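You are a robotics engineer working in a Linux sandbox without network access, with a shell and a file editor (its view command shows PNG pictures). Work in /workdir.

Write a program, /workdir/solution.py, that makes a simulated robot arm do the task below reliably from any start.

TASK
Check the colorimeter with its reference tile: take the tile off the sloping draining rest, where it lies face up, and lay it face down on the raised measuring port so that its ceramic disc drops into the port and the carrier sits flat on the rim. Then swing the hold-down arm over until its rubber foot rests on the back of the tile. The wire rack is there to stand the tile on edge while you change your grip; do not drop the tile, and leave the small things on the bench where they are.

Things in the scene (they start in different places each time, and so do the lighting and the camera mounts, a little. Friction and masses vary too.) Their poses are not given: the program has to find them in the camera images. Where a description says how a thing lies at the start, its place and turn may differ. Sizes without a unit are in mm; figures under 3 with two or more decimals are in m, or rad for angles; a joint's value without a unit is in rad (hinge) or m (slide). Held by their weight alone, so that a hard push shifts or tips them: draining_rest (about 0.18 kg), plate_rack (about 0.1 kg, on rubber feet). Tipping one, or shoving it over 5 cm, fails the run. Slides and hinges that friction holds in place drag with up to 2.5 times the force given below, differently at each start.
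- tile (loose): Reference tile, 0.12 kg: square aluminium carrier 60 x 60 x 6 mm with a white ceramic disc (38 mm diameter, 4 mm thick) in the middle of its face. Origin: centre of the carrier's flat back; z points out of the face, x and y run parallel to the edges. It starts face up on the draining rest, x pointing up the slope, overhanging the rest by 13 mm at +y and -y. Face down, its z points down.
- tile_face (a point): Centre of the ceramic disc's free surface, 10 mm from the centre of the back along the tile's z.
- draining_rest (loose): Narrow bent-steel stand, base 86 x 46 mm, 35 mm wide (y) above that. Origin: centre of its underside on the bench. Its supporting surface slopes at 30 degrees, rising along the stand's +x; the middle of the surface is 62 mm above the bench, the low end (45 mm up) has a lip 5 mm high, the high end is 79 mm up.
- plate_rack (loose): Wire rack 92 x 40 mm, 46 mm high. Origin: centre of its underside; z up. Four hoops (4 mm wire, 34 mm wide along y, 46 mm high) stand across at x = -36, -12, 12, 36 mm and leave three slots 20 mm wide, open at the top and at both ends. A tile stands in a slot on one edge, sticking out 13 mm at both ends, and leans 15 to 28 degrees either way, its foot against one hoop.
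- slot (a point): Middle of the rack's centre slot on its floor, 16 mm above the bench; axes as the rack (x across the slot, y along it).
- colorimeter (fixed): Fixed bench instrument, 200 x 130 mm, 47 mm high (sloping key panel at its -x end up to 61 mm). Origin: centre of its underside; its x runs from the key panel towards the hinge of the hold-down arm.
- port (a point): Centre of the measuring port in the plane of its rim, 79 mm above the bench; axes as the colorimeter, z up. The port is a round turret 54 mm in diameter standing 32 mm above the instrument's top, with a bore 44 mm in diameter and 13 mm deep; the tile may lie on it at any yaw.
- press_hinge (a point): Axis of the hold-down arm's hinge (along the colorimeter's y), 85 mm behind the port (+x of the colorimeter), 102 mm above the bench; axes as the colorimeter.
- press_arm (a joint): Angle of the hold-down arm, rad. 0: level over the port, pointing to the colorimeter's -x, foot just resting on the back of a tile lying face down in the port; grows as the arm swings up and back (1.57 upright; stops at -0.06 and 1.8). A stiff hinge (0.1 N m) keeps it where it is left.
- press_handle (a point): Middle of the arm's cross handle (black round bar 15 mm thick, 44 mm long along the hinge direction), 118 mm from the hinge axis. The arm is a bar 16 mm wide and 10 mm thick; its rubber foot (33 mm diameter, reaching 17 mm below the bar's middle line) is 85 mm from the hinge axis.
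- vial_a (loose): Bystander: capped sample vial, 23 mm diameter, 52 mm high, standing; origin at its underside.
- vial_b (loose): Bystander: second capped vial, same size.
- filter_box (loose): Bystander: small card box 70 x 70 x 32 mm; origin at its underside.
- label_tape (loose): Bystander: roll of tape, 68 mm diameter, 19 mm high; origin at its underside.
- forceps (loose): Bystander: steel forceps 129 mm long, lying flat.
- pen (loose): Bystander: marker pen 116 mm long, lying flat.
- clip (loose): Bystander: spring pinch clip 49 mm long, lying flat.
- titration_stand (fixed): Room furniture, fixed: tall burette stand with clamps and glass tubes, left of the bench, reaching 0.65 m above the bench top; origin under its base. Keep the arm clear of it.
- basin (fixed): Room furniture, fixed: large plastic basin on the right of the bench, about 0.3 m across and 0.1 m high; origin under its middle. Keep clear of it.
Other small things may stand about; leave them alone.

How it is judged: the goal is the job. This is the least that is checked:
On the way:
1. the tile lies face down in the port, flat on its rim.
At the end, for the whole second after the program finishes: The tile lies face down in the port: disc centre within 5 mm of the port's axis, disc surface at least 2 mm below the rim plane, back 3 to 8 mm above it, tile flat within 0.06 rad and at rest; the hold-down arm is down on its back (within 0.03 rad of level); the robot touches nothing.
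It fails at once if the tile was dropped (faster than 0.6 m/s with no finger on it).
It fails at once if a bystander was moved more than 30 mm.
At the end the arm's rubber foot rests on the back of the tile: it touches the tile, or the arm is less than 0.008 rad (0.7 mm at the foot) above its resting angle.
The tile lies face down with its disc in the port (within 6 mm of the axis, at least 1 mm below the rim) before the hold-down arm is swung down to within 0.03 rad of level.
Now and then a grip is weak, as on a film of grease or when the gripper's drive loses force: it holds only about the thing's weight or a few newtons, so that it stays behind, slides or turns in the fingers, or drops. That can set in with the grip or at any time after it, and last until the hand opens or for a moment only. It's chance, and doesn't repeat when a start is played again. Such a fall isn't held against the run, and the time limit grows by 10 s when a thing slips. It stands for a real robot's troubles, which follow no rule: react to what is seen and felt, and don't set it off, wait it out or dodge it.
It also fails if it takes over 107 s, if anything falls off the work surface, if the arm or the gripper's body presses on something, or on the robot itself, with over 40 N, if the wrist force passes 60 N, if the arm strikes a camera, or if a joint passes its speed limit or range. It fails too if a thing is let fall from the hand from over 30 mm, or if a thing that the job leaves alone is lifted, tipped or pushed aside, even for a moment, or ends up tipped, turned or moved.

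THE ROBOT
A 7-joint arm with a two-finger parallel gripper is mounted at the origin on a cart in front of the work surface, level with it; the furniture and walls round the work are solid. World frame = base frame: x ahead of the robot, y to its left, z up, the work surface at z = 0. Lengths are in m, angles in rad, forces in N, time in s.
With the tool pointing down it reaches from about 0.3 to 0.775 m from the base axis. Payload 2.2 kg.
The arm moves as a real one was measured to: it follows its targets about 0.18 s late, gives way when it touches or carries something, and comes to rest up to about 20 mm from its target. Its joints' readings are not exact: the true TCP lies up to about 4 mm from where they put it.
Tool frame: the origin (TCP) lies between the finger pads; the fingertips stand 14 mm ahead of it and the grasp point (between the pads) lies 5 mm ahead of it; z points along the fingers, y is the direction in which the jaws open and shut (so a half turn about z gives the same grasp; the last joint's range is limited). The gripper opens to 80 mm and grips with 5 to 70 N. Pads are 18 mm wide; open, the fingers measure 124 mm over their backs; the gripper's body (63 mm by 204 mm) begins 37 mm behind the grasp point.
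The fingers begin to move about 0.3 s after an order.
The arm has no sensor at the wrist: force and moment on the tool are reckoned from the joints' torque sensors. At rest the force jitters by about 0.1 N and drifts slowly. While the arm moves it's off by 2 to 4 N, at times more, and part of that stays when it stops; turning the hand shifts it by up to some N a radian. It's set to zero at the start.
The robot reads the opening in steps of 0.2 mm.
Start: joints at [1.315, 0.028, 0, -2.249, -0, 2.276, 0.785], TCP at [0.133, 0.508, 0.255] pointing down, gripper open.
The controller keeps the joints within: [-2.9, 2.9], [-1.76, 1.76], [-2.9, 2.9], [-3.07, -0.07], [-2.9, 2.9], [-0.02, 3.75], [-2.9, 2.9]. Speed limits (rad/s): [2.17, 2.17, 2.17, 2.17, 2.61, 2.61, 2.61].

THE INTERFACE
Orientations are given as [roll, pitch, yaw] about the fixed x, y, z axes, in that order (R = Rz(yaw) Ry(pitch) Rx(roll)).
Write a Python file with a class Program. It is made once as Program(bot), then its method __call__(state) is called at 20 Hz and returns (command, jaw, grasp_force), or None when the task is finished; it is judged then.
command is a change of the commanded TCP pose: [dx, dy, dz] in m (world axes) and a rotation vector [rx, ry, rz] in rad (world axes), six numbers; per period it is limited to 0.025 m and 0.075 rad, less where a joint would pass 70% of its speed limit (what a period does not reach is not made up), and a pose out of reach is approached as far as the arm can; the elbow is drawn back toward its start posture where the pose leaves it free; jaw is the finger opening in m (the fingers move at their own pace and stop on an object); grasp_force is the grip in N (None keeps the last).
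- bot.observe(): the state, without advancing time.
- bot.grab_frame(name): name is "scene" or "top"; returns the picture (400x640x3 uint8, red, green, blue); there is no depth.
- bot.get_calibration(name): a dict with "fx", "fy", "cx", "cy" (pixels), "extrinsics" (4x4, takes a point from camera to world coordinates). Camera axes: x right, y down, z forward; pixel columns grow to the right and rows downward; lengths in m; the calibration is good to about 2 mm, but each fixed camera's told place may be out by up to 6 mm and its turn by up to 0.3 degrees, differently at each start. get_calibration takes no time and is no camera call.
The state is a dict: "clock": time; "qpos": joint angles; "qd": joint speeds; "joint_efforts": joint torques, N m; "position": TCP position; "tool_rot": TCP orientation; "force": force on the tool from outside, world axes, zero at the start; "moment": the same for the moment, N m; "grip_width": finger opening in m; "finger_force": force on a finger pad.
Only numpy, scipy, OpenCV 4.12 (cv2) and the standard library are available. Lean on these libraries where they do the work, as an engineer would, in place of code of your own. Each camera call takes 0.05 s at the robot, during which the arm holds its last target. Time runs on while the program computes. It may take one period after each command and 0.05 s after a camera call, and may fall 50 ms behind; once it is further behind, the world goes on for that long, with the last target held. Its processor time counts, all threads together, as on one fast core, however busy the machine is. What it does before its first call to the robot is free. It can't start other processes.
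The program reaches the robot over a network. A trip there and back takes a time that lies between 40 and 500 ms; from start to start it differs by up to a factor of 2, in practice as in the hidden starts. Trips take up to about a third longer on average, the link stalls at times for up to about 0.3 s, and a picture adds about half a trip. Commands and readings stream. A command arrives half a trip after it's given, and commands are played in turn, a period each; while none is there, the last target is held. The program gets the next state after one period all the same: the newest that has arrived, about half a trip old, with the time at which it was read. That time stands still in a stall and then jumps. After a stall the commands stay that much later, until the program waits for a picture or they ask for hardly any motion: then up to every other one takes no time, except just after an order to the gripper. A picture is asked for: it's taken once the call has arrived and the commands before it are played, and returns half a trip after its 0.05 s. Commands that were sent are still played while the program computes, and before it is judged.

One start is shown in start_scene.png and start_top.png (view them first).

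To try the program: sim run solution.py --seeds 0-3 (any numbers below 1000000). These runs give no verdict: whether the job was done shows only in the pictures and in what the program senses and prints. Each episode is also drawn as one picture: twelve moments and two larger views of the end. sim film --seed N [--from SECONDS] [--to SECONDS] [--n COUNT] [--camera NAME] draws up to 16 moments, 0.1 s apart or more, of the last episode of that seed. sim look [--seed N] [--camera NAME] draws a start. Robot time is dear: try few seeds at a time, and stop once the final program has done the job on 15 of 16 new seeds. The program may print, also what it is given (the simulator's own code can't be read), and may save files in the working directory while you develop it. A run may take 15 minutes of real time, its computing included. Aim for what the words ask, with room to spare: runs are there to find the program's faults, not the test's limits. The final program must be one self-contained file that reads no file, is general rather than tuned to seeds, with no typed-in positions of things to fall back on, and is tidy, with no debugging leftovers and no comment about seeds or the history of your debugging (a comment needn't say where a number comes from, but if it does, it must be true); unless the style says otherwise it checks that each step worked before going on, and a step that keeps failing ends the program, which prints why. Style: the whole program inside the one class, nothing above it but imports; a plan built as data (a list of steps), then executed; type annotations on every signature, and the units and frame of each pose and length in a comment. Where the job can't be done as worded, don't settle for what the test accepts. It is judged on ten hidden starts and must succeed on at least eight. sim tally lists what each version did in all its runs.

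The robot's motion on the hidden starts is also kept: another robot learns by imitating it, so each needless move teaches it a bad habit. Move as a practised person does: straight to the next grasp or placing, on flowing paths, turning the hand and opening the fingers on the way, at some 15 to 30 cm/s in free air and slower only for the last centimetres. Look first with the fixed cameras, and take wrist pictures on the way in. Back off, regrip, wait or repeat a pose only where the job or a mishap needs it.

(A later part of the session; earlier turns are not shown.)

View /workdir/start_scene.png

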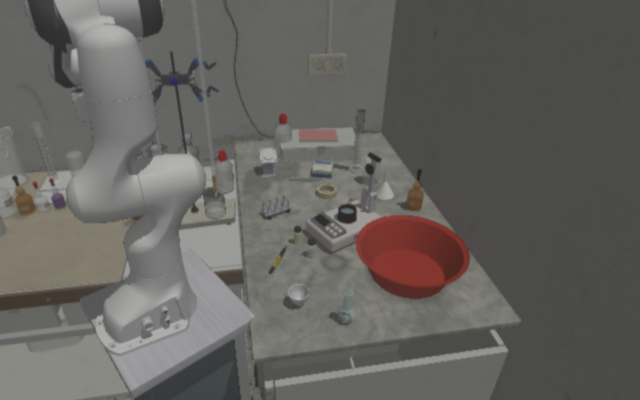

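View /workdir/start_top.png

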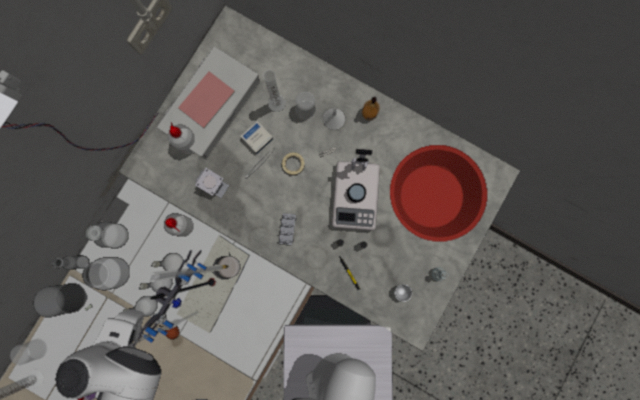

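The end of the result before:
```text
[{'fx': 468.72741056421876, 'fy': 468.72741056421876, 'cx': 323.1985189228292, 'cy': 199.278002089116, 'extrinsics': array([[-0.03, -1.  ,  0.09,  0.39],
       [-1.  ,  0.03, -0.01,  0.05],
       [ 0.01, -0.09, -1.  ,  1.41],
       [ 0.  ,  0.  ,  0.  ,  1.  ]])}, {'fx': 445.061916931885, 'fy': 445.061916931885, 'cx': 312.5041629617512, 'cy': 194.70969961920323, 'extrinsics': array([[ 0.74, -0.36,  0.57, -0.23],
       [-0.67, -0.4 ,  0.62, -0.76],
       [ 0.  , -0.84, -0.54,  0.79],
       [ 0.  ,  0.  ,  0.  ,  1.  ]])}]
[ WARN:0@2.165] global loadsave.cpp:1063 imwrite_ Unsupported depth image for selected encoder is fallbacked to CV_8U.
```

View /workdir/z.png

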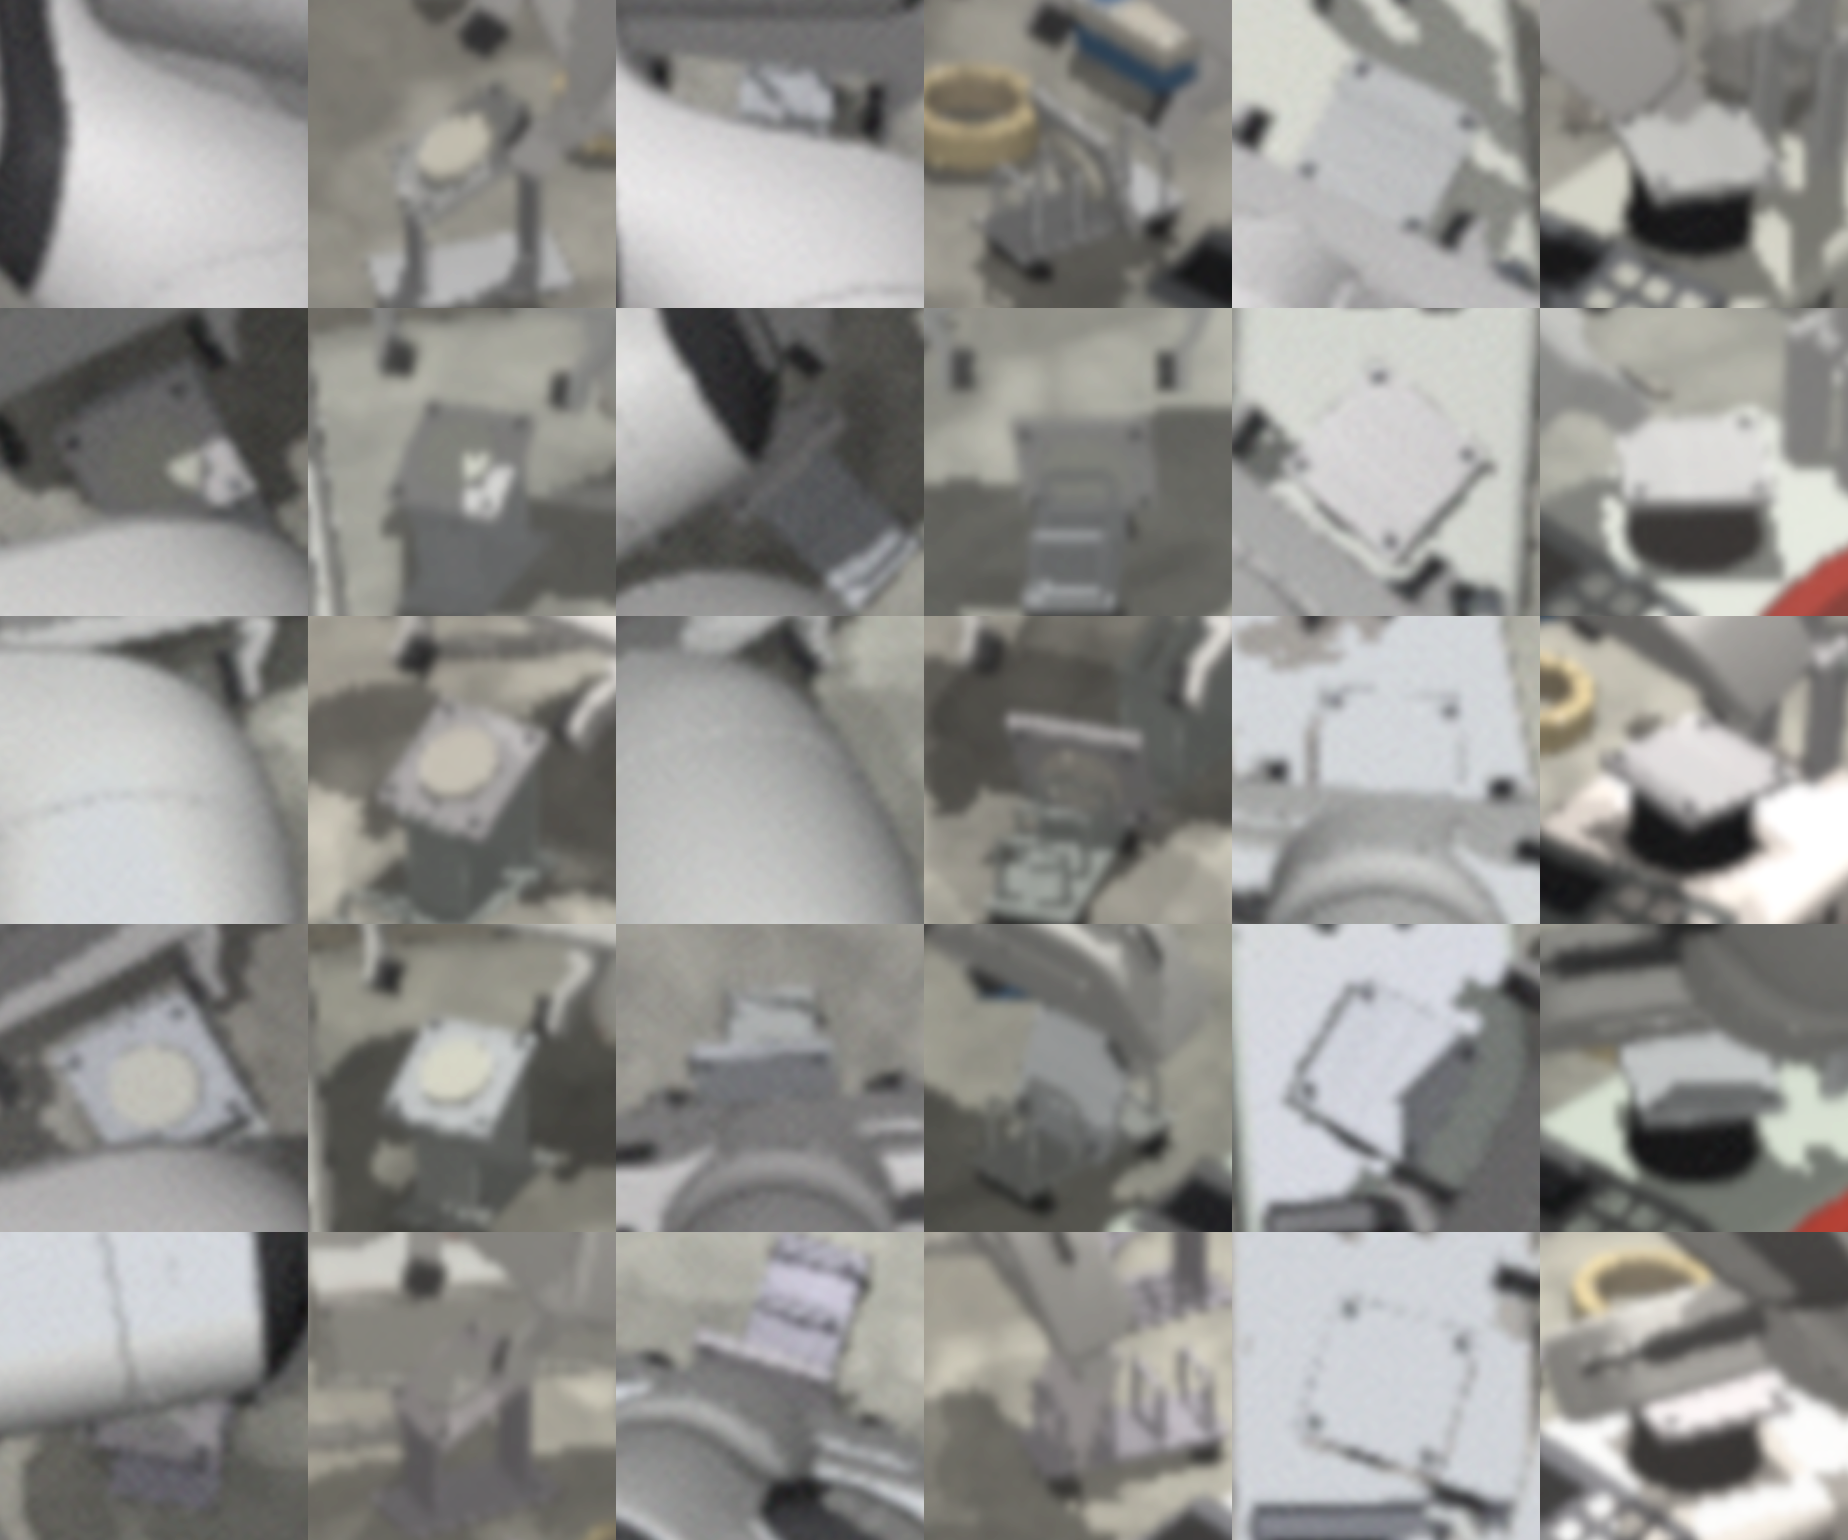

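```bash
cd /workdir; export OMP_NUM_THREADS=1 OPENBLAS_NUM_THREADS=1; python3 - <<'E'
from ed import *
edit('''        self.trim = np.zeros(6)  # m and rad, world: added to it against the last error measured
''','',
'''        return self._nudged(self._frame(pose), self.trim)''','''        """Frame to which the joints' readings must come for the hand to be seen at a pose."""
        return self._frame(self._moved(pose, -self.bias))''',
'''        self.bias, self.bias_doubt = self.bias + x[:3], doubt[:3, :3]
''','''        self.bias, self.bias_doubt = self.bias + x[:3], doubt[:3, :3]
        self.aim = self._moved(self.aim, x[:3])
''','    TRIES = 4','    TRIES = 5\n    TOUCH, BLOW = 15.0, 22.0  # N of extra force at which a last stretch, or any way, is given up',
'def _move(self, way: list, gentle: bool = False)','def _move(self, way: list, limit: float = BLOW)',
'''            if np.linalg.norm(self.state["force"] - start_force) > (12 if gentle else 22):
''','''            if np.linalg.norm(self.state["force"] - start_force) > limit:
''',
'''        views = self._views()
        # Rows: shape''','''        self.first_views = views = self._views()
        # Rows: shape''',
'''"lay": self._ways_lay, "swing": self._ways_swing}[step.action](step, stage)''','''"lay": self._ways_lay, "swing": self._ways_swing,
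                                  "withdraw": self._ways_withdraw}[step.action](step, stage)''',
'''    def _way_round_stand(self)''','''    def _ways_withdraw(self, step: Step, stage: Stage) -> tuple:
        """To a place in front of the robot's base where the arm hides little of the bench."""
        aside = np.array([0.31 * np.cos(self.ASIDE), 0.31 * np.sin(self.ASIDE), 0.28, step.heading, 0])
        return [(aside, self.FAST)], [], self.Stage(aside, [], stage.tile)

    def _way_round_stand(self)''',
'''        yaw = self._yaw(self.colorimeter)
        if action == "lay":''','''        if action == "withdraw":
            return [self.Step(action, heading) for heading in headings(self.ASIDE, np.pi / 4, 1.6)]
        yaw = self._yaw(self.colorimeter)
        if action == "lay":''',
'''    LEAN_RELEASE,''','''    ASIDE = 0.45  # rad, bearing at which the hand waits while the cameras look for the tile
    LEAN_RELEASE,''',
'''        looks = [(*self.PAINT[material], 0 if side == 4 else -50)
                 for shape, _ in items for material, side in shape.names]
''','''        looks = [(*self.PAINT[material], 0 if material.startswith("black") else 50 * max(ups[side], 0) - 50)
                 for shape, frame in items for ups in [self._sides(frame[2, :3])]
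                 for material, side in shape.names]
''',
'''int(np.r_[n[:2], -n[:2], n[2], -n[2]].argmax())''','''int(self._sides(n).argmax())''',
'''    def _shape(self, faces: list)''','''    @staticmethod
    def _sides(direction: np.ndarray) -> np.ndarray:
        """How far a direction, in a thing's axes, points out of each of its six sides."""
        return np.r_[direction[:2], -direction[:2], direction[2], -direction[2]]

    def _shape(self, faces: list)''',
'''        scores = cv2.matchTemplate(part,''','''        scores = cv2.matchTemplate(part,''',
'''        low = np.clip(np.floor(pixels.min(0)) - margin, 8, [620, 380])
        high = np.clip(np.ceil(pixels.max(0)) + margin, low + 8, [632, 392])''','''        low = np.clip(np.floor(pixels.min(0)) - margin, 32, [596, 356])
        high = np.clip(np.ceil(pixels.max(0)) + margin, low + 8, [608, 368])''')
method('_anchor','')
method('_run','''
    def _run(self) -> Iterator[np.ndarray]:
        """Looks, plans and carries out the plan; after a mishap it looks and plans afresh."""
        actions = {"take": self._take, "stand": self._stand, "lay": self._lay, "swing": self._swing}
        try:
            self._survey()
        except self.Failure as failure:
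            print(f"Stopped: {failure}.")
            return
        for attempt in range(self.TRIES):
            try:
                if attempt:
                    yield from self._recover()
                for step in self._plan():
                    yield from actions[step.action](step)
                print("Done: the tile is in the port and the hold-down arm is on it.")
                return
            except self.Failure as failure:
                print(f"Try {attempt + 1} failed: {failure}.")
        print(f"Stopped: {self.TRIES} tries have failed.")
''')
method('_take','''
    def _take(self, step: Step) -> Iterator[np.ndarray]:
        """Grips the tile by two opposite edges."""
        self.jaw = self.JAW_OPEN
        after = yield from self._reach(step)
        if np.linalg.norm(self._hand()[:3] - after.hand[:3]) > 0.010:
            raise self.Failure("the fingers did not get round the tile")
        yield from self._set_jaw(0.0)
        if self._has_tile() and not self._grips_firmly():
            print("The grip is weak; gripping again.")
            yield from self._set_jaw(self.JAW_OPEN)
            yield from self._set_jaw(0.0)
        if not self._has_tile():
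            raise self.Failure("the fingers closed without the tile between them")
        self.stage = after._replace(hold=self._hold(self._hand(), after.tile))
''')
method('_stand','''
    def _stand(self, step: Step) -> Iterator[np.ndarray]:
        """Stands the tile in the rack so that it comes to lean with its face downward."""
        after = yield from self._reach(step)
        if self._hand()[2] - after.hand[2] > 0.008:
            raise self.Failure("the tile did not reach the floor of the slot")
        self.stage = after
        yield from self._set_jaw(self.JAW_OPEN)
''')
method('_lay','''
    def _lay(self, step: Step) -> Iterator[np.ndarray]:
        """Lays the tile face down with its disc in the port."""
        after = yield from self._reach(step)
        if self._hand()[2] - after.hand[2] > 0.008:
            raise self.Failure("the tile did not come down to the rim")
        self.stage = after
        yield from self._set_jaw(self.JAW_OPEN)
        yield from self._move(after.leave)
        yield from self._hold_still(3)
        tile, odds = self._locate_tile(self._views(), after.tile)
        self.stage = self.Stage(self.aim, [], tile)
        if odds < 0 or not self._seated(tile):
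            raise self.Failure("the tile is not seated in the port")
''')
method('_recover','''
    def _reach(self, step: Step) -> Generator[np.ndarray, None, Stage]:
        """Moves close to a step's place, looks, and goes on into contact; returns the stage after."""
        yield from self._move(self._ways(step, self.stage)[0])
        yield from self._hold_still(5)
        hold = self.stage.hold
        self._locate_hand(self._views())
        if hold is not None and (abs(self.stage.hold - hold) > [0.015, 0.015, 0.2]).any():
            raise self.Failure("the tile has moved in the fingers")
        _, final, after = self._ways(step, self.stage)
        yield from self._move(final, self.TOUCH)
        yield from self._rest()
        return after

    def _recover(self) -> Iterator[np.ndarray]:
        """Backs off after a mishap and finds out how things stand now."""
        if self.stage.hold is None or not self._has_tile():
            self.stage, self.jaw = self.stage._replace(hold=None), self.JAW_OPEN
        yield from self._rest()
        hand, holding = self._hand(), self.stage.hold is not None
        if hand[2] < 0.2:
            back = np.array([0, 0, 0.04]) if holding else -0.05 * self._frame(hand)[:3, 2] + [0, 0, 0.015]
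            yield from self._move([(self._moved(hand, back), self.NEAR)], np.inf)
        self.stage = self.stage._replace(hand=self.aim, leave=[])
        lost = not holding and self.lever > 1.2
        if lost:
            for _, (step,), _, _ in self._extend([(0.0, [], self.stage, self.joints)], "withdraw")[:1]:
                yield from self._move(self._ways(step, self.stage)[0])
        yield from self._hold_still(5)
        views = self._views()
        self.lever = self._find_lever(views)
        self.rack = self._refine(views, "rack", self.rack, np.zeros(2))[0]
        if holding:
            self._locate_hand(views)
        elif lost:
            self.stage = self.stage._replace(tile=self._find_tile(views))
''')
method('_look_at_hand','''
    def _find_tile(self, views: list) -> np.ndarray:
        """Pose of a tile that is not in the hand."""
        raise self.Failure("the tile cannot be found in the pictures")

    def _locate_tile(self, views: list, pose: np.ndarray) -> tuple:
        """Pose of a tile by its screws, from a close guess, and the log odds that it is there."""
        def marks(x: np.ndarray, view: "Program.View") -> list:
            items = self._tile_items(view, self._frame(pose + x))
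            return [self.Mark(items, index, np.zeros((1, 3)), 3.2, 0.0006) for index in range(1, 5)]

        x, _, odds = self._infer(views, marks, np.diag([0.003, 0.003, 0.0012, 0.05, 0.03]) ** 2)
        return pose + x, odds
''')
edit('''            if opening == 0 and self.state["finger_force"] > 0.5 * self.GRIP_FORCE:
                return
''','''            if opening == 0 and self._grips_firmly():
                return

    def _grips_firmly(self) -> bool:
        return self.state["finger_force"] > 0.5 * self.GRIP_FORCE
''','Callable, Iterator','Callable, Generator, Iterator')
E
cat > t24.py <<'E'
from rv import *
for s in eval(sys.argv[1]):
    D,P=loadrun(s);L=[L for L in D['looks'] if L['tag']=='_lay' and L['stage'][3] is None]
    for L in L:
        vs=setup(P,L);t=L['stage'][2];p,o=P._locate_tile(vs,t);print(s,(p-t)*[1e3,1e3,1e3,57,57],round(o,1),[round(P._locate_tile([v],t)[1],1) for v in vs],[round(P._locate_tile(vs,t+d)[1],1) for d in ([.02,0,0,0,0],[0,.02,0,0,0],[0,0,0,.6,0])])
E
python3 t24.py 11,0,16,19,4,919
```

```text
11 [1.29 0.37 0.33 0.46 0.28] -4.9 [-1.9, -3.1] [-8.9, -6.2, -3.5]
0 [ 0.82  0.88 -0.29 -1.47 -0.92] 2.0 [2.7, -1.9] [-10.2, -6.0, -6.2]
16 [ 2.49 -0.34 -0.29  1.16  0.45] 4.0 [5.9, -2.3] [-4.9, -7.5, -3.5]
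19 [ 1.77 -0.67 -0.05 -0.79  0.15] -2.8 [-1.1, -1.9] [-6.2, -7.6, -8.0]
4 [ 1.13 -0.94 -0.23 -0.33  0.11] 14.8 [14.0, -0.6] [-6.1, -4.9, -4.9]
919 [ 0.5  -2.15  0.22 -0.69 -0.13] -4.7 [-2.4, -2.1] [-7.2, -7.7, -7.4]
```

```bash
cd /workdir; export OMP_NUM_THREADS=1 OPENBLAS_NUM_THREADS=1; cat >> t24.py <<'E'
rows=[]
for s in eval(sys.argv[1]):
    D,P=loadrun(s);L=[L for L in D['looks'] if L['tag']=='_lay' and L['stage'][3] is None][0]
    vs=setup(P,L);t=L['stage'][2];p,o=P._locate_tile(vs,t);r=[]
    for v in vs:
        it=P._tile_items(v,P._frame(t));r.append(overlay(P,v,it,7,18,proj(v.camera,t[:3])))
        cs=[P._mark_odds(v,P.Mark(it,i,np.zeros((1,3)),3.2,.0006)) for i in range(1,5)];print(s,[None if c is None else round(float(c.max()),1) for c in cs])
        cs=[cv2.resize(np.zeros((5,5)) if c is None else np.clip((c+2)*30,0,255).astype(float),(126,126)) for c in cs];r.append(np.vstack([np.hstack(cs[:2]),np.hstack(cs[2:])])[...,None].repeat(3,2))
    rows.append(np.hstack(r))
cv2.imwrite('z.png',np.uint8(np.vstack(rows))[...,::-1])
E
python3 t24.py 11,0,16,19,4,919
```

View /workdir/z.png

```text
11 [1.29 0.37 0.33 0.46 0.28] -4.9 [-1.9, -3.1] [-8.9, -6.2, -3.5]
0 [ 0.82  0.88 -0.29 -1.47 -0.92] 2.0 [2.7, -1.9] [-10.2, -6.0, -6.2]
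16 [ 2.49 -0.34 -0.29  1.16  0.45] 4.0 [5.9, -2.3] [-4.9, -7.5, -3.5]
19 [ 1.77 -0.67 -0.05 -0.79  0.15] -2.8 [-1.1, -1.9] [-6.2, -7.6, -8.0]
4 [ 1.13 -0.94 -0.23 -0.33  0.11] 14.8 [14.0, -0.6] [-6.1, -4.9, -4.9]
919 [ 0.5  -2.15  0.22 -0.69 -0.13] -4.7 [-2.4, -2.1] [-7.2, -7.7, -7.4]
11 [None, None, -0.2, 0.5]
11 [None, 1.0, 0.8, -0.2]
0 [1.3, 1.7, 8.7, 1.3]
0 [2.4, 0.7, 1.7, -0.3]
16 [None, None, 4.6, 6.1]
16 [2.7, -0.5, None, 1.6]
19 [0.2, 0.9, 2.2, 1.5]
19 [1.6, -0.1, None, None]
4 [1.9, 6.8, 4.5, 8.1]
4 [2.9, 2.7, None, None]
919 [0.5, -0.4, 0.7, 2.6]
919 [1.1, -0.1, None, None]
```

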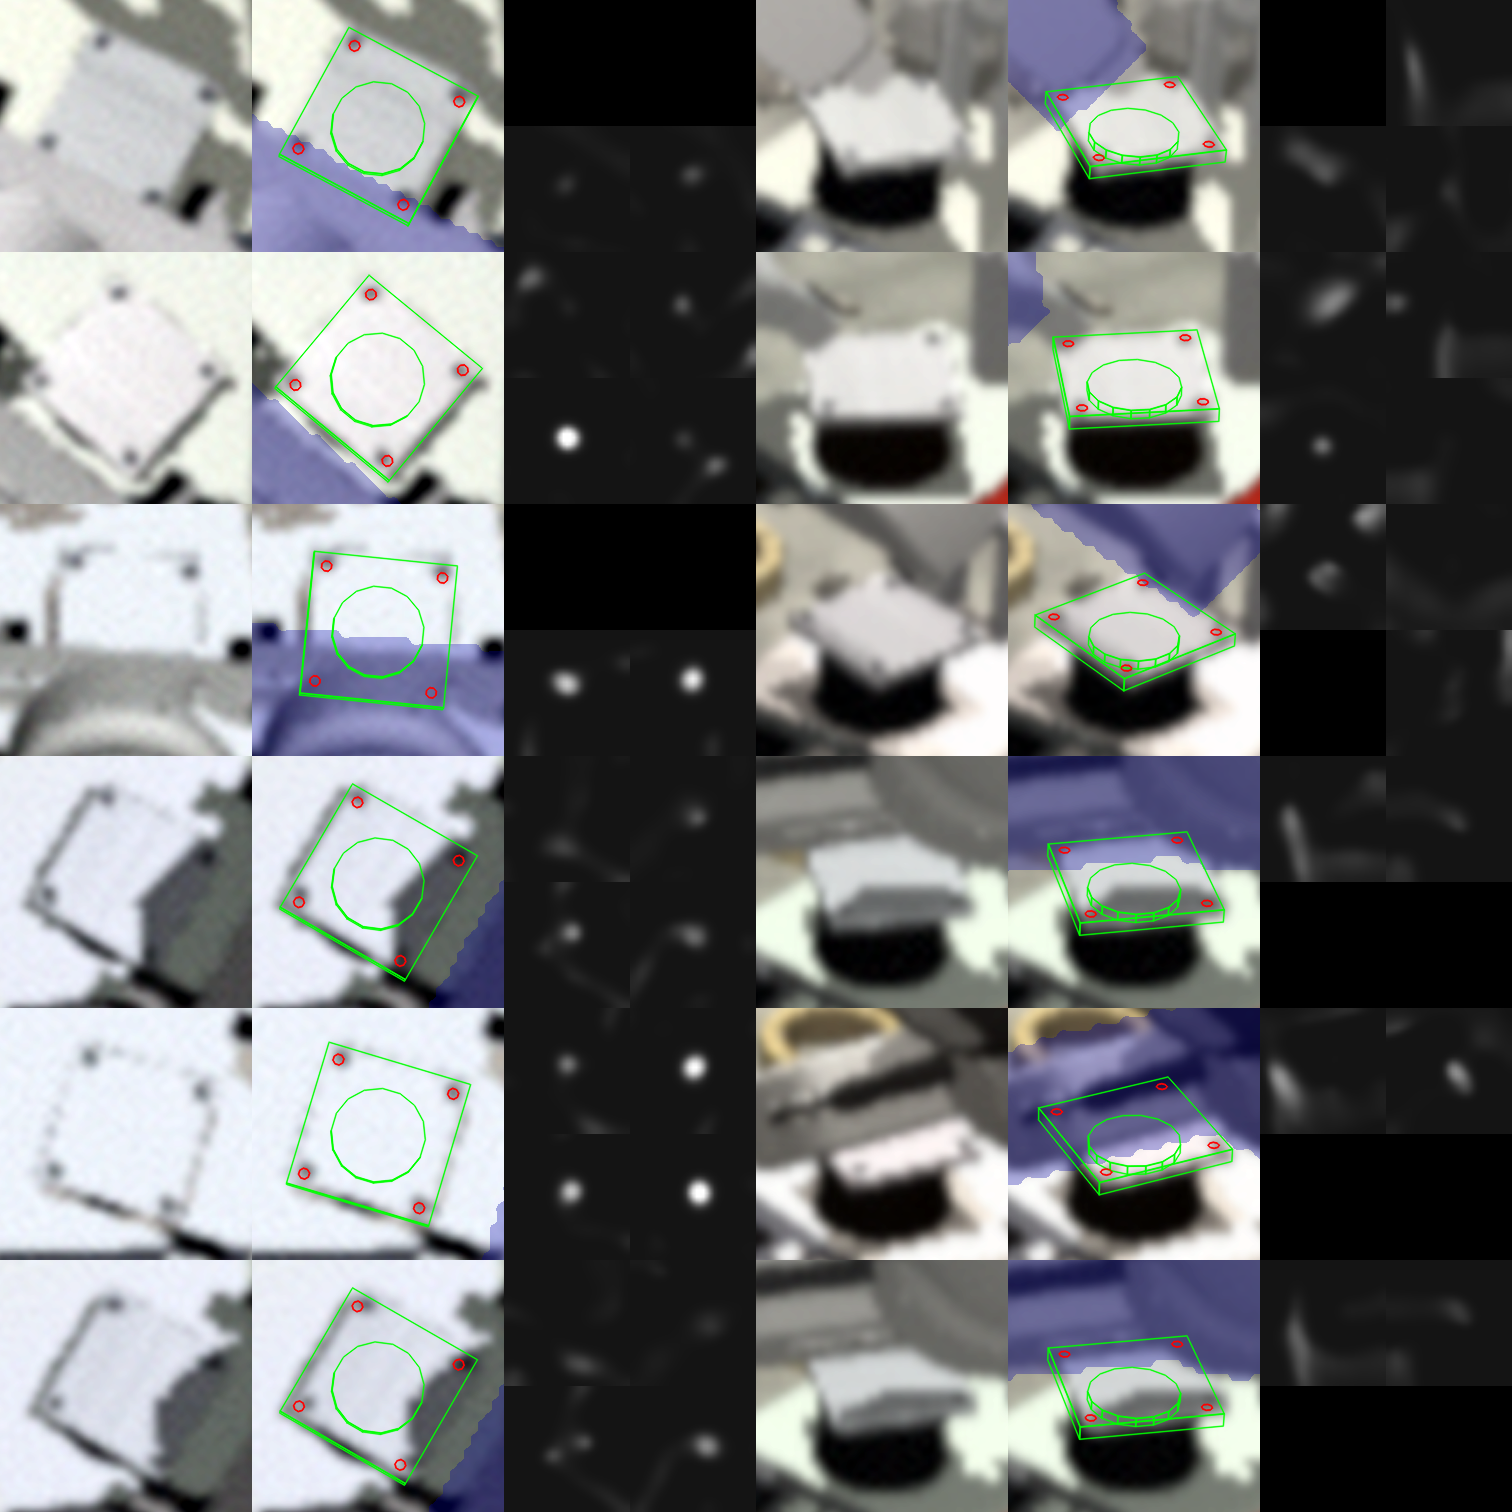

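```bash
cd /workdir; export OMP_NUM_THREADS=1 OPENBLAS_NUM_THREADS=1; cat > t25.py <<'E'
from rv import *
def spots(im,s=.6):
    g=cv2.GaussianBlur(np.log(im.astype(np.float32).mean(2)+10),(0,0),s)
    k=np.float32([[1,-2,1]]);xx=cv2.filter2D(g,-1,k);yy=cv2.filter2D(g,-1,k.T);xy=cv2.filter2D(g,-1,np.float32([[1,0,-1],[0,0,0],[-1,0,1]])/4)
    return (xx+yy)/2-np.hypot((xx-yy)/2,xy)
rows=[]
for s in eval(sys.argv[1]):
    D,P=loadrun(s);Ls=[L for L in D['looks'] if 'bias2' in L];r=[]
    for L in (Ls[1],Ls[3],Ls[4]):
      for v in setup(P,L):
        h=L['hold2'];T=P._frame(L['stage'][2]) if h is None else P._nudged(v.links[7],np.r_[L['bias2'],0,0,0])@P._upright([h[0],0,h[1]],pitch=h[2])
        c=proj(v.camera,T[:3,3]);m=np.uint8(np.clip(crop(spots(v.image),c,16,5)*5000,0,255))[...,None].repeat(3,2).copy()
        for _,F in P._tile_items(v,T)[1:]: cv2.circle(m,tuple(np.int32((proj(v.camera,F[:3,3])-c+16)*5)),11,(255,0,0),1)
        r+=[stretch(crop(v.image,c,16,5)),m]
    rows.append(np.hstack(r))
cv2.imwrite('z.png',np.uint8(np.vstack(rows))[...,::-1])
E
python3 t25.py 11,0,16,19,4
```

View /workdir/z.png

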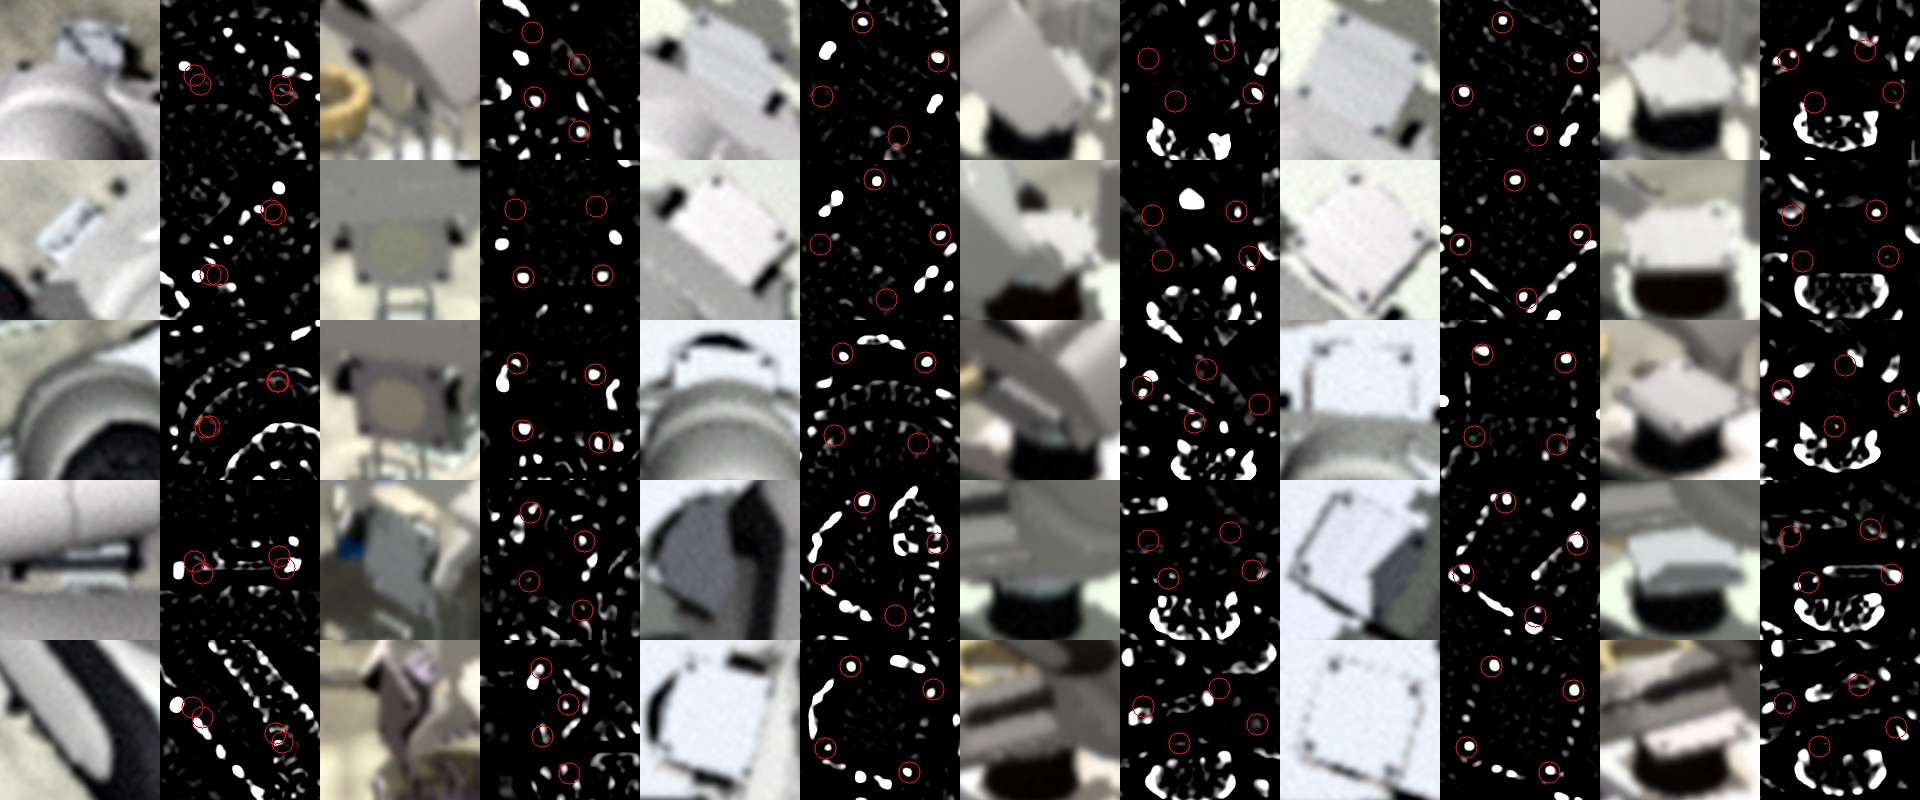

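```bash
cd /workdir; export OMP_NUM_THREADS=1 OPENBLAS_NUM_THREADS=1; python3 - <<'E'
from ed import *
edit('''        bands: np.ndarray
''','''        bands: np.ndarray
        spots: np.ndarray  # enlarged; 1 in the middle of a small dark spot, else 0
''','''self._bands(image), depth, links)''','''self._bands(image), self._spots(image), depth, links)''',
'''    SUBPIXELS, BLUR''','''    ZOOM = 3  # of the map of dark spots
    SUBPIXELS, BLUR''',
'''    LEAN_RELEASE,''','''    SCREW = 0.0243  # m from the tile's middle to its screws, along x and y
    LEAN_RELEASE,''',
'''    def _stencil(self,''','''    def _spots(self, image: np.ndarray) -> np.ndarray:
        """Where the brightness curves upward in every direction, as it does at a screw."""
        grey = cv2.GaussianBlur(np.log(image.astype(np.float32).mean(2) + 10), (0, 0), 0.6)
        xx, yy, xy = (cv2.Sobel(grey, -1, dx, dy, ksize=1) for dx, dy in ((2, 0), (0, 2), (1, 1)))
        least = cv2.resize((xx + yy) / 2 - np.hypot((xx - yy) / 2, xy / 4), None, None,
                           self.ZOOM, self.ZOOM, cv2.INTER_CUBIC).clip(1e-6, None)
        share = least / cv2.dilate(least, np.ones((2 * self.ZOOM + 1,) * 2))
        return cv2.GaussianBlur((least / 0.03 - 0.4).clip(0, 1) * share * share * share, (0, 0), 0.7)

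    def _stencil(self,''',
''' "screw": solid("black", (4.2, 4.2, 0), (0, 0, 0), 8),''','',
'''        """A black spot whose place in a picture tells where its owner is."""
        items: list  # (shape, frame) of the spot and its surroundings, the farthest first
        index: int  # of the item that bears the spot, at its origin''','''        """A black part of the robot whose place in a picture tells where the hand is."""
        items: list  # (shape, frame) of the part and its surroundings, the farthest first
        index: int  # of the item that bears the part, at its origin''')
method('_tile_items','')
method('_hand_marks','''
    def _hand_marks(self, view: View) -> list:
        """The marks on the wrist and the finger pads, where they are expected."""
        links, hold = view.links.copy(), self.stage.hold
        links[:, :3, 3] += self.bias
        cap = links[5] @ self._upright([0.089, 0.0726, 0.0013], -0.2, roll=-np.pi / 2)
        window = links[6] @ self._upright([0.043, 0.0395, 0.0687], np.pi / 4, np.pi - 0.3)
        outline = np.array([[0.035 * np.cos(a), 0.033 * np.sin(a), 0] for a in np.arange(8) * np.pi / 4])
        half = self.state["grip_width"] / 2 + 0.0005
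        items = [(self.shapes["finger"],
                  links[7] @ self._upright([0, side * half, -0.0008], (1 - side) * np.pi / 2, roll=-np.pi / 2))
                 for side in (-1, 1)]
        if (view.camera["extrinsics"][:3, 3] - links[7, :3, 3]) @ links[7, :3, 1] < 0:
            items.reverse()
        if hold is not None:
            items.insert(1, (self.shapes["tile"], links[7] @ self._held(hold)))
        pad = np.array([[0, 0, 0.004]])
        return [self.Mark([(self.shapes["wrist cap"], cap)], 0, outline, 4.5, 0.0015),
                self.Mark([(self.shapes["wrist window"], window)], 0, 0 * pad, 5, 0.0009),
                self.Mark(items, 0, pad, 6, 0.0008), self.Mark(items, len(items) - 1, pad, 6, 0.0008)]
''')
method('_locate_hand','''
    def _locate_hand(self, views: list) -> None:
        """Updates the bias of the hand's reading, and the hold, from pictures."""
        # The bias changes a little with the arm's posture.
        shifts = self.draws[:, :3] @ np.linalg.cholesky(self.bias_doubt + 0.0014 ** 2 * np.eye(3)).T
        odds = np.zeros(len(shifts))
        for view in views:
            for mark in self._hand_marks(view):
                chart, place = self._mark_odds(view, mark), mark.items[mark.index][1][:3, 3]
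                if chart is not None:
                    moves = self._project(view.camera, place + shifts) - self._project(view.camera, place)
                    cells = np.float32((moves + self.SEARCH) / self.FINE).reshape(200, -1, 2)
                    odds += cv2.remap(chart, cells, None, cv2.INTER_LINEAR, borderValue=float(chart.min())).ravel()
        shift, doubt, _ = self._weigh(shifts, odds)
        if self.stage.hold is not None:
            shift, doubt = self._locate_hold(views, shift, doubt)
        self.bias, self.bias_doubt, self.aim = self.bias + shift, doubt, self._moved(self.aim, shift)

    def _locate_hold(self, views: list, shift: np.ndarray, doubt: np.ndarray) -> tuple:
        """Updates the hold by the tile's screws, and returns the hand's shift (m) and covariance anew."""
        x, z, tilt = self.stage.hold
        shifts = shift + self.draws[:, :3] @ np.linalg.cholesky(doubt).T
        cases = []
        # Rows: log odds beforehand; spread of the slide (m) and of the turn (rad) between the pads.
        for prior, slide, swivel in ((0, 0.0018, 0.04), (-4, 0.002, 0.5), (-5, 0.009, 0.5)):
            turn = swivel * self.draws[:, 5]
            holds = np.column_stack([x * np.cos(turn) + z * np.sin(turn) + slide * self.draws[:, 3],
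                                     z * np.cos(turn) - x * np.sin(turn) + slide * self.draws[:, 4], tilt + turn])
            odds = np.zeros(len(holds))
            for view in views:
                frames = view.links[7] @ self._held(holds)
                frames[:, :3, 3] += self.bias + shifts
                odds += self._screw_odds(view, frames)
            cases.append(self._weigh(np.c_[shifts, holds], odds + prior))
        best, doubt, _ = max(cases, key=lambda case: case[2])
        self.stage = self.stage._replace(hold=best[3:])
        return best[:3], doubt[:3, :3]
''')
method('_infer','''
    @staticmethod
    def _weigh(draws: np.ndarray, odds: np.ndarray) -> tuple:
        """Mean, covariance and overall log odds of random draws, given the log odds of each."""
        weights = np.exp(odds - odds.max())
        doubt = np.cov(draws.T, aweights=weights, bias=True) + 1e-7 * np.eye(draws.shape[1])
        return np.average(draws, 0, weights), doubt, float(odds.max() + np.log(weights.mean()))

    def _screw_odds(self, view: View, frames: np.ndarray) -> np.ndarray:
        """For each of many frames, the log odds that the tile is there, going by its four screws."""
        sights = view.camera["extrinsics"][:3, 3] - frames[:, :3, 3]
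        facing = (sights * frames[:, :3, 2]).sum(1) / np.linalg.norm(sights, axis=1)
        middles = frames[:, :3, 3] + 0.003 * np.sign(facing)[:, None] * frames[:, :3, 2]
        odds = np.zeros(len(frames))
        for x, y in ((1, 1), (1, -1), (-1, 1), (-1, -1)):
            screws = middles + self.SCREW * (x * frames[:, :3, 0] + y * frames[:, :3, 1])
            column, row = np.int32((self._project(view.camera, screws).clip(0, [639, 399]) + 0.5) * self.ZOOM).T
            shown = view.depth[row // self.ZOOM, column // self.ZOOM] > self._depth(view.camera, screws) - 0.02
            odds += shown * np.log(0.15 + 25 * view.spots[row, column])
        return odds * np.clip((abs(facing) - 0.3) / 0.4, 0, 1)
''')
method('_locate_tile','''
    def _locate_tile(self, views: list, pose: np.ndarray) -> tuple:
        """Pose of a tile by its screws, from a close guess, and the log odds that it is there."""
        poses = pose + self.draws[:, :5] * [0.003, 0.003, 0.0012, 0.05, 0.03]
        frames = self._frame(poses)
        pose, _, odds = self._weigh(poses, sum(self._screw_odds(view, frames) for view in views))
        return pose, odds
''')
edit('''    def _holding(self,''','''    def _held(self, hold: np.ndarray) -> np.ndarray:
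        """Frames of the tile in the hand's axes, for holds of any batch shape."""
        x, z, tilt = np.moveaxis(hold, -1, 0)
        return np.diag([1, -1, -1, 1]) @ self._frame(np.stack([x, 0 * x, -z, 0 * x, tilt], -1))

    def _holding(self,''','from scipy.linalg import block_diag\n','')
import solution,numpy as np
P=solution.Program(None);print(P._held(np.array([.1,.2,.3]))-P._upright([.1,0,.2],pitch=.3))
edit('P._hand_marks(v,bias,hold)','P._hand_marks(v)',"P._hand_marks(v,L['bias2'],L['hold2'])[2].items","P._hand_marks(v)[2].items","P.bias=L['bias2']","P.bias=L['bias2'];P.stage=P.stage._replace(hold=L['hold2'])",fn='rv.py')
E
cat > t24.py <<'E'
from rv import *;import time
for s in eval(sys.argv[1]):
    D,P=loadrun(s);w=P._weigh;log=[]
    def W(*a): r=w(*a);log.append(round(r[2],1));return r
    P._weigh=W
    for L in D['looks'][1:]:
        t0=time.time();vs=setup(P,L);log.clear()
        if L['stage'][3] is not None:
            P._locate_hand(vs);h=P.stage.hold;b=P.bias;l=list(log);o=[]
            for d in([0,0,.4],[0,0,-.7],[0,.012,.2]):
                vs=setup(P,L);P.stage=P.stage._replace(hold=h+d);P._locate_hand(vs);o.append(((P.stage.hold-h)*[1e3,1e3,57]).round(0).tolist())
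            print(s,L['tag'],l,b*1e3,(h-L['stage'][3])*[1e3,1e3,57],o)
        elif L['tag']=='_lay':
            t=L['stage'][2];p,o=P._locate_tile(vs,t);t1=time.time()-t0;print(s,'seat',(p-t)*[1e3,1e3,1e3,57,57],round(o,1),[round(P._locate_tile([v],t)[1],1) for v in vs],[round(P._locate_tile(vs,t+d)[1],1) for d in ([.02,0,0,0,0],[0,.02,0,0,0],[0,0,0,.6,0])],t1)
E
python3 t24.py 11,0,16,19,4,919,9,916
```

```text
[[1.11022302e-16 0.00000000e+00 0.00000000e+00 0.00000000e+00]
 [0.00000000e+00 1.11022302e-16 0.00000000e+00 0.00000000e+00]
 [0.00000000e+00 0.00000000e+00 1.11022302e-16 0.00000000e+00]
 [0.00000000e+00 0.00000000e+00 0.00000000e+00 0.00000000e+00]]
11 _stand [36.1, 1.7, -3.7, -5.1] [-7.86 -1.99  0.11] [ 0.35  0.33 -0.15] [[-0.0, -0.0, 23.0], [2.0, 0.0, -21.0], [0.0, 12.0, 12.0]]
11 _lay [44.4, 4.3, -1.3, -3.4] [-10.14  -2.5    1.41] [0.06 0.07 0.04] [[0.0, 1.0, 22.0], [4.0, 2.0, -37.0], [-3.0, 9.0, 12.0]]
11 seat [ 2.86 -0.4   0.54  0.6  -0.5 ] 1.4 [4.2, -2.9] [-8.2, -6.3, -5.8] 0.1748957633972168
0 _stand [32.8, 4.4, -0.0, -2.4] [ 0.85 -3.17  0.43] [-0.29 -0.08 -0.23] [[-1.0, -3.0, -7.0], [1.0, -1.0, -40.0], [2.0, 11.0, 12.0]]
0 _lay [39.6, 3.6, -1.2, -3.6] [-0.83 -2.47 -1.59] [-1.24  0.05 -0.68] [[0.0, 1.0, 23.0], [3.0, 2.0, -37.0], [-4.0, 9.0, 10.0]]
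0 seat [ 0.58  1.09 -0.49 -1.18 -0.39] 7.0 [6.3, -0.7] [-10.2, -6.7, -5.4] 0.15952610969543457
16 _stand [44.0, 7.2, 1.2, -1.9] [-2.19 -4.09 -0.58] [-0.39  0.35  1.2 ] [[-2.0, -2.0, 1.0], [4.0, 1.0, -11.0], [-0.0, 0.0, 1.0]]
16 _lay [43.1, 4.6, -0.3, -2.5] [-3.13 -4.37 -1.04] [-0.09  0.73  0.75] [[1.0, -2.0, 22.0], [1.0, -1.0, -5.0], [-2.0, 11.0, 10.0]]
16 seat [ 2.01 -0.32 -0.17  0.31  0.51] 2.6 [2.5, -0.6] [-4.3, -6.0, -5.2] 0.17926526069641113
19 _stand [18.8, -0.9, -5.6, -6.7] [-5.24  6.06  1.49] [ 0.79 -0.71  0.04] [[-2.0, -3.0, -9.0], [0.0, 0.0, -39.0], [-2.0, 12.0, 10.0]]
19 _lay [31.4, 0.5, -3.6, -5.0] [-2.39  3.86  0.22] [ 0.87 -0.12  0.51] [[2.0, -0.0, 22.0], [-0.0, 0.0, -40.0], [-0.0, 11.0, 11.0]]
19 seat [ 3.04 -0.82  0.25 -0.08  0.01] 8.1 [6.1, 0.4] [-3.2, -5.9, -5.3] 0.2115800380706787
4 _stand [17.1, -0.1, -4.6, -5.5] [-7.29  1.22  2.49] [ 0.05  0.   -0.16] [[-1.0, -0.0, 22.0], [-1.0, -0.0, -40.0], [-0.0, 12.0, 11.0]]
4 _lay [36.6, 3.4, -1.1, -3.5] [-4.98  1.47 -0.06] [-0.46 -0.88  0.23] [[1.0, 1.0, 22.0], [3.0, -3.0, -7.0], [-3.0, 8.0, 12.0]]
4 seat [ 1.06 -0.85 -0.43 -0.24  0.27] 6.3 [7.0, -1.2] [-6.2, -4.9, -5.6] 0.21953797340393066
919 _stand [15.5, 2.6, -3.2, -5.6] [-4.38  4.59  3.64] [-1.13 -1.07  1.36] [[-1.0, -1.0, 2.0], [-0.0, -0.0, -39.0], [-1.0, 14.0, 12.0]]
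919 _lay [29.9, 1.4, -1.9, -3.6] [-1.82  3.96  1.41] [-0.6  -1.66  0.78] [[1.0, 0.0, 22.0], [1.0, -2.0, -11.0], [-1.0, 13.0, 11.0]]
919 seat [ 1.2  -3.77  1.28  0.75 -0.83] 4.5 [4.9, -0.4] [-1.2, -7.9, -6.3] 0.15168213844299316
9 _stand [26.5, 5.5, -0.5, -3.8] [0.89 5.57 3.19] [1.12 0.5  0.28] [[-1.0, -1.0, -1.0], [-0.0, -0.0, -40.0], [-0.0, 0.0, -2.0]]
916 _stand [42.1, 5.0, -0.6, -3.1] [-1.29 -4.18  0.11] [ 0.45 -0.93  1.24] [[-2.0, -2.0, 2.0], [4.0, 1.0, -11.0], [1.0, 0.0, 1.0]]
```

```bash
cd /workdir; export OMP_NUM_THREADS=1 OPENBLAS_NUM_THREADS=1; python3 - <<'E'
from ed import *
edit('(-4, 0.002, 0.5), (-5, 0.009, 0.5))','(-2.5, 0.012, 0.08), (-2.5, 0.004, 0.5))',
'''        after = yield from self._reach(step)
        if self._hand()[2] - after.hand[2] > 0.008:
            raise self.Failure("the tile did not come down to the rim")
        self.stage = after
''','''        self.stage = after = yield from self._reach(step)
''','self.colorimeter[:2, 3]) < 0.004','self.colorimeter[:2, 3]) < 0.0045',
'if odds < 0 or not','if odds < -3 or not',
'''    TOUCH, BLOW = 15.0, 22.0  # N of extra force at which a last stretch, or any way, is given up''','''    BLOW = 20.0  # N of extra force at which a way is given up''',
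'self._move(final, self.TOUCH)','self._move(final)')
method('_find_tile','''
    def _find_tile(self, views: list) -> np.ndarray:
        """Pose of a tile that is not in the hand: wherever its screws show, or else in the rack."""
        def score(pose: np.ndarray) -> float:
            frame = self._frame(pose)
            return sum(self._screw_odds(view, frame[None])[0]
                       + 20 * self._match(view, [(self.shapes["tile"], frame)], 1).max() for view in views)

        lying = [self._locate_tile(views, pose)[0] for pose in self._screw_guesses(views)]
        lying += [pose + [0, 0, 0, 0, np.pi] for pose in lying]
        standing = [np.r_[(self.rack @ [slot + lean / 100, along, self.SLOT_FLOOR + 0.0295, 1])[:3],
                          self._yaw(self.rack), side * np.pi / 2 - lean]
                    for slot in self.SLOTS for along in (-0.012, -0.006, 0, 0.006, 0.012)
                    for lean in (-self.LEAN_REST, self.LEAN_REST) for side in (-1, 1)]
        self.dbg = sorted([(score(p), p) for p in lying + standing], key=lambda a: -a[0])
        best = max(lying + standing, key=score)
        if score(best) < 8:
            raise self.Failure("the tile cannot be found in the pictures")
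        return best

    def _screw_guesses(self, views: list) -> list:
        """Poses, face down, that put two screws on a pair of dark spots and explain most others."""
        top = views[0]
        pixels = (cv2.connectedComponentsWithStats(np.uint8(top.spots > 0.4))[3][1:] + 0.5) / self.ZOOM - 0.5
        places = self._on_plane(top.camera, pixels, 0.04)
        near = (abs(np.hypot(places[:, 0], places[:, 1]) - 0.53) < 0.27) & (abs(places[:, 1] - 0.1) < 0.4)
        pixels, places = pixels[near], places[near]
        first, second = np.nonzero(abs(cdist(places, places) - 2 * self.SCREW) < 0.004)
        guesses = []
        # The pair is taken for the upper one, and the lower edge lies at some level (m).
        for level in (0, 0.017, 0.032, 0.047, 0.062, 0.079):
            poses = []
            for tilt in np.arange(0, 1.3, 0.06):
                height = level + 0.03 * np.sin(tilt) + 0.004 * np.cos(tilt)
                rise = self.SCREW * np.sin(tilt) + 0.003 * np.cos(tilt)
                points = self._on_plane(top.camera, pixels, height + rise)[:, :2]
                across = points[second] - points[first]
                heading = np.arctan2(across[:, 0], -across[:, 1])
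                middles = (points[first] + across / 2 - np.c_[np.cos(heading), np.sin(heading)]
                           * (self.SCREW * np.cos(tilt) - 0.003 * np.sin(tilt)))
                poses.append(np.c_[middles, np.full(len(first), height), heading, np.full(len(first), tilt)])
            poses = np.vstack(poses)
            odds = sum(self._screw_odds(view, self._frame(poses)) for view in views)
            for _ in range(3):
                guesses.append(poses[odds.argmax()])
                odds[np.linalg.norm(poses[:, :3] - guesses[-1][:3], axis=1) < 0.02] = -np.inf
        return guesses
''')
edit('from scipy.spatial.transform','from scipy.spatial.distance import cdist\nfrom scipy.spatial.transform',
'for slot in (-0.024, 0.0, 0.024)','for slot in self.SLOTS','    SCREW =','    SLOTS = (-0.024, 0.0, 0.024)  # m along the rack\'s x\n    SCREW =')
E
cat > t26.py <<'E'
from off import *;import rv
for s in range(8):
    P=solution.Program(Bot(load(s)));P._survey();t=time.time();p=P._find_tile(P.first_views);print(s,'%.1fs'%(time.time()-t),P.stage.tile);[print('    %.1f'%a,b) for a,b in P.dbg[:4]]
E
python3 t26.py
```

```text
0 2.9s [ 0.55  0.28  0.06 -2.94  2.62]
    38.7 [0.55 0.28 0.07 0.2  3.64]
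    27.4 [0.55 0.28 0.07 0.2  0.5 ]
    19.0 [ 0.51  0.01  0.09 -1.09  3.99]
    16.8 [ 0.51  0.01  0.1  -1.1   3.99]
1 3.1s [ 0.51  0.37  0.06 -2.67  2.62]
    34.0 [0.51 0.37 0.07 0.48 3.69]
    27.9 [0.51 0.37 0.07 0.48 0.54]
    17.5 [ 0.52  0.39  0.02 -1.6   3.68]
    16.6 [ 0.52  0.39  0.04 -1.6   3.68]
2 2.3s [ 0.52  0.3   0.06 -2.77  2.62]
    18.1 [0.31 0.36 0.09 2.02 0.82]
    16.6 [ 0.1  -0.27  0.04  3.08  4.1 ]
    16.2 [0.31 0.36 0.09 2.02 3.97]
    15.6 [ 0.47  0.01  0.02 -2.81  3.68]
3 2.4s [ 0.55  0.25  0.06 -2.73  2.62]
    36.8 [0.55 0.25 0.06 0.39 3.68]
    28.7 [0.55 0.25 0.06 0.39 0.54]
    16.2 [0.45 0.43 0.1  2.91 0.78]
    14.4 [ 0.44  0.46  0.04 -3.03  3.85]
4 2.9s [ 0.63  0.27  0.06 -3.37  2.62]
    21.2 [0.54 0.17 0.04 1.23 0.77]
    20.8 [0.54 0.17 0.02 1.23 0.68]
    20.0 [0.54 0.17 0.04 1.23 3.91]
    18.8 [0.54 0.16 0.06 1.24 0.77]
5 2.1s [0.49 0.34 0.06 3.42 2.62]
    33.3 [0.49 0.34 0.06 0.27 0.51]
    28.0 [0.49 0.34 0.06 0.27 3.65]
    22.4 [0.49 0.21 0.02 1.86 0.68]
    17.8 [ 0.32  0.32  0.02 -2.71  0.06]
6 2.8s [ 0.5   0.36  0.06 -3.1   2.62]
    39.1 [0.5  0.36 0.07 0.04 3.68]
    32.1 [0.5  0.36 0.07 0.04 0.54]
    16.8 [ 0.45  0.46  0.04 -0.55  0.59]
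    16.3 [0.56 0.09 0.03 0.74 1.06]
7 2.2s [0.47 0.24 0.06 3.56 2.62]
    45.1 [0.47 0.23 0.07 0.41 3.68]
    37.5 [0.47 0.23 0.07 0.41 0.53]
    19.5 [0.32 0.33 0.03 1.98 0.29]
    19.4 [0.32 0.33 0.03 1.98 3.43]
```

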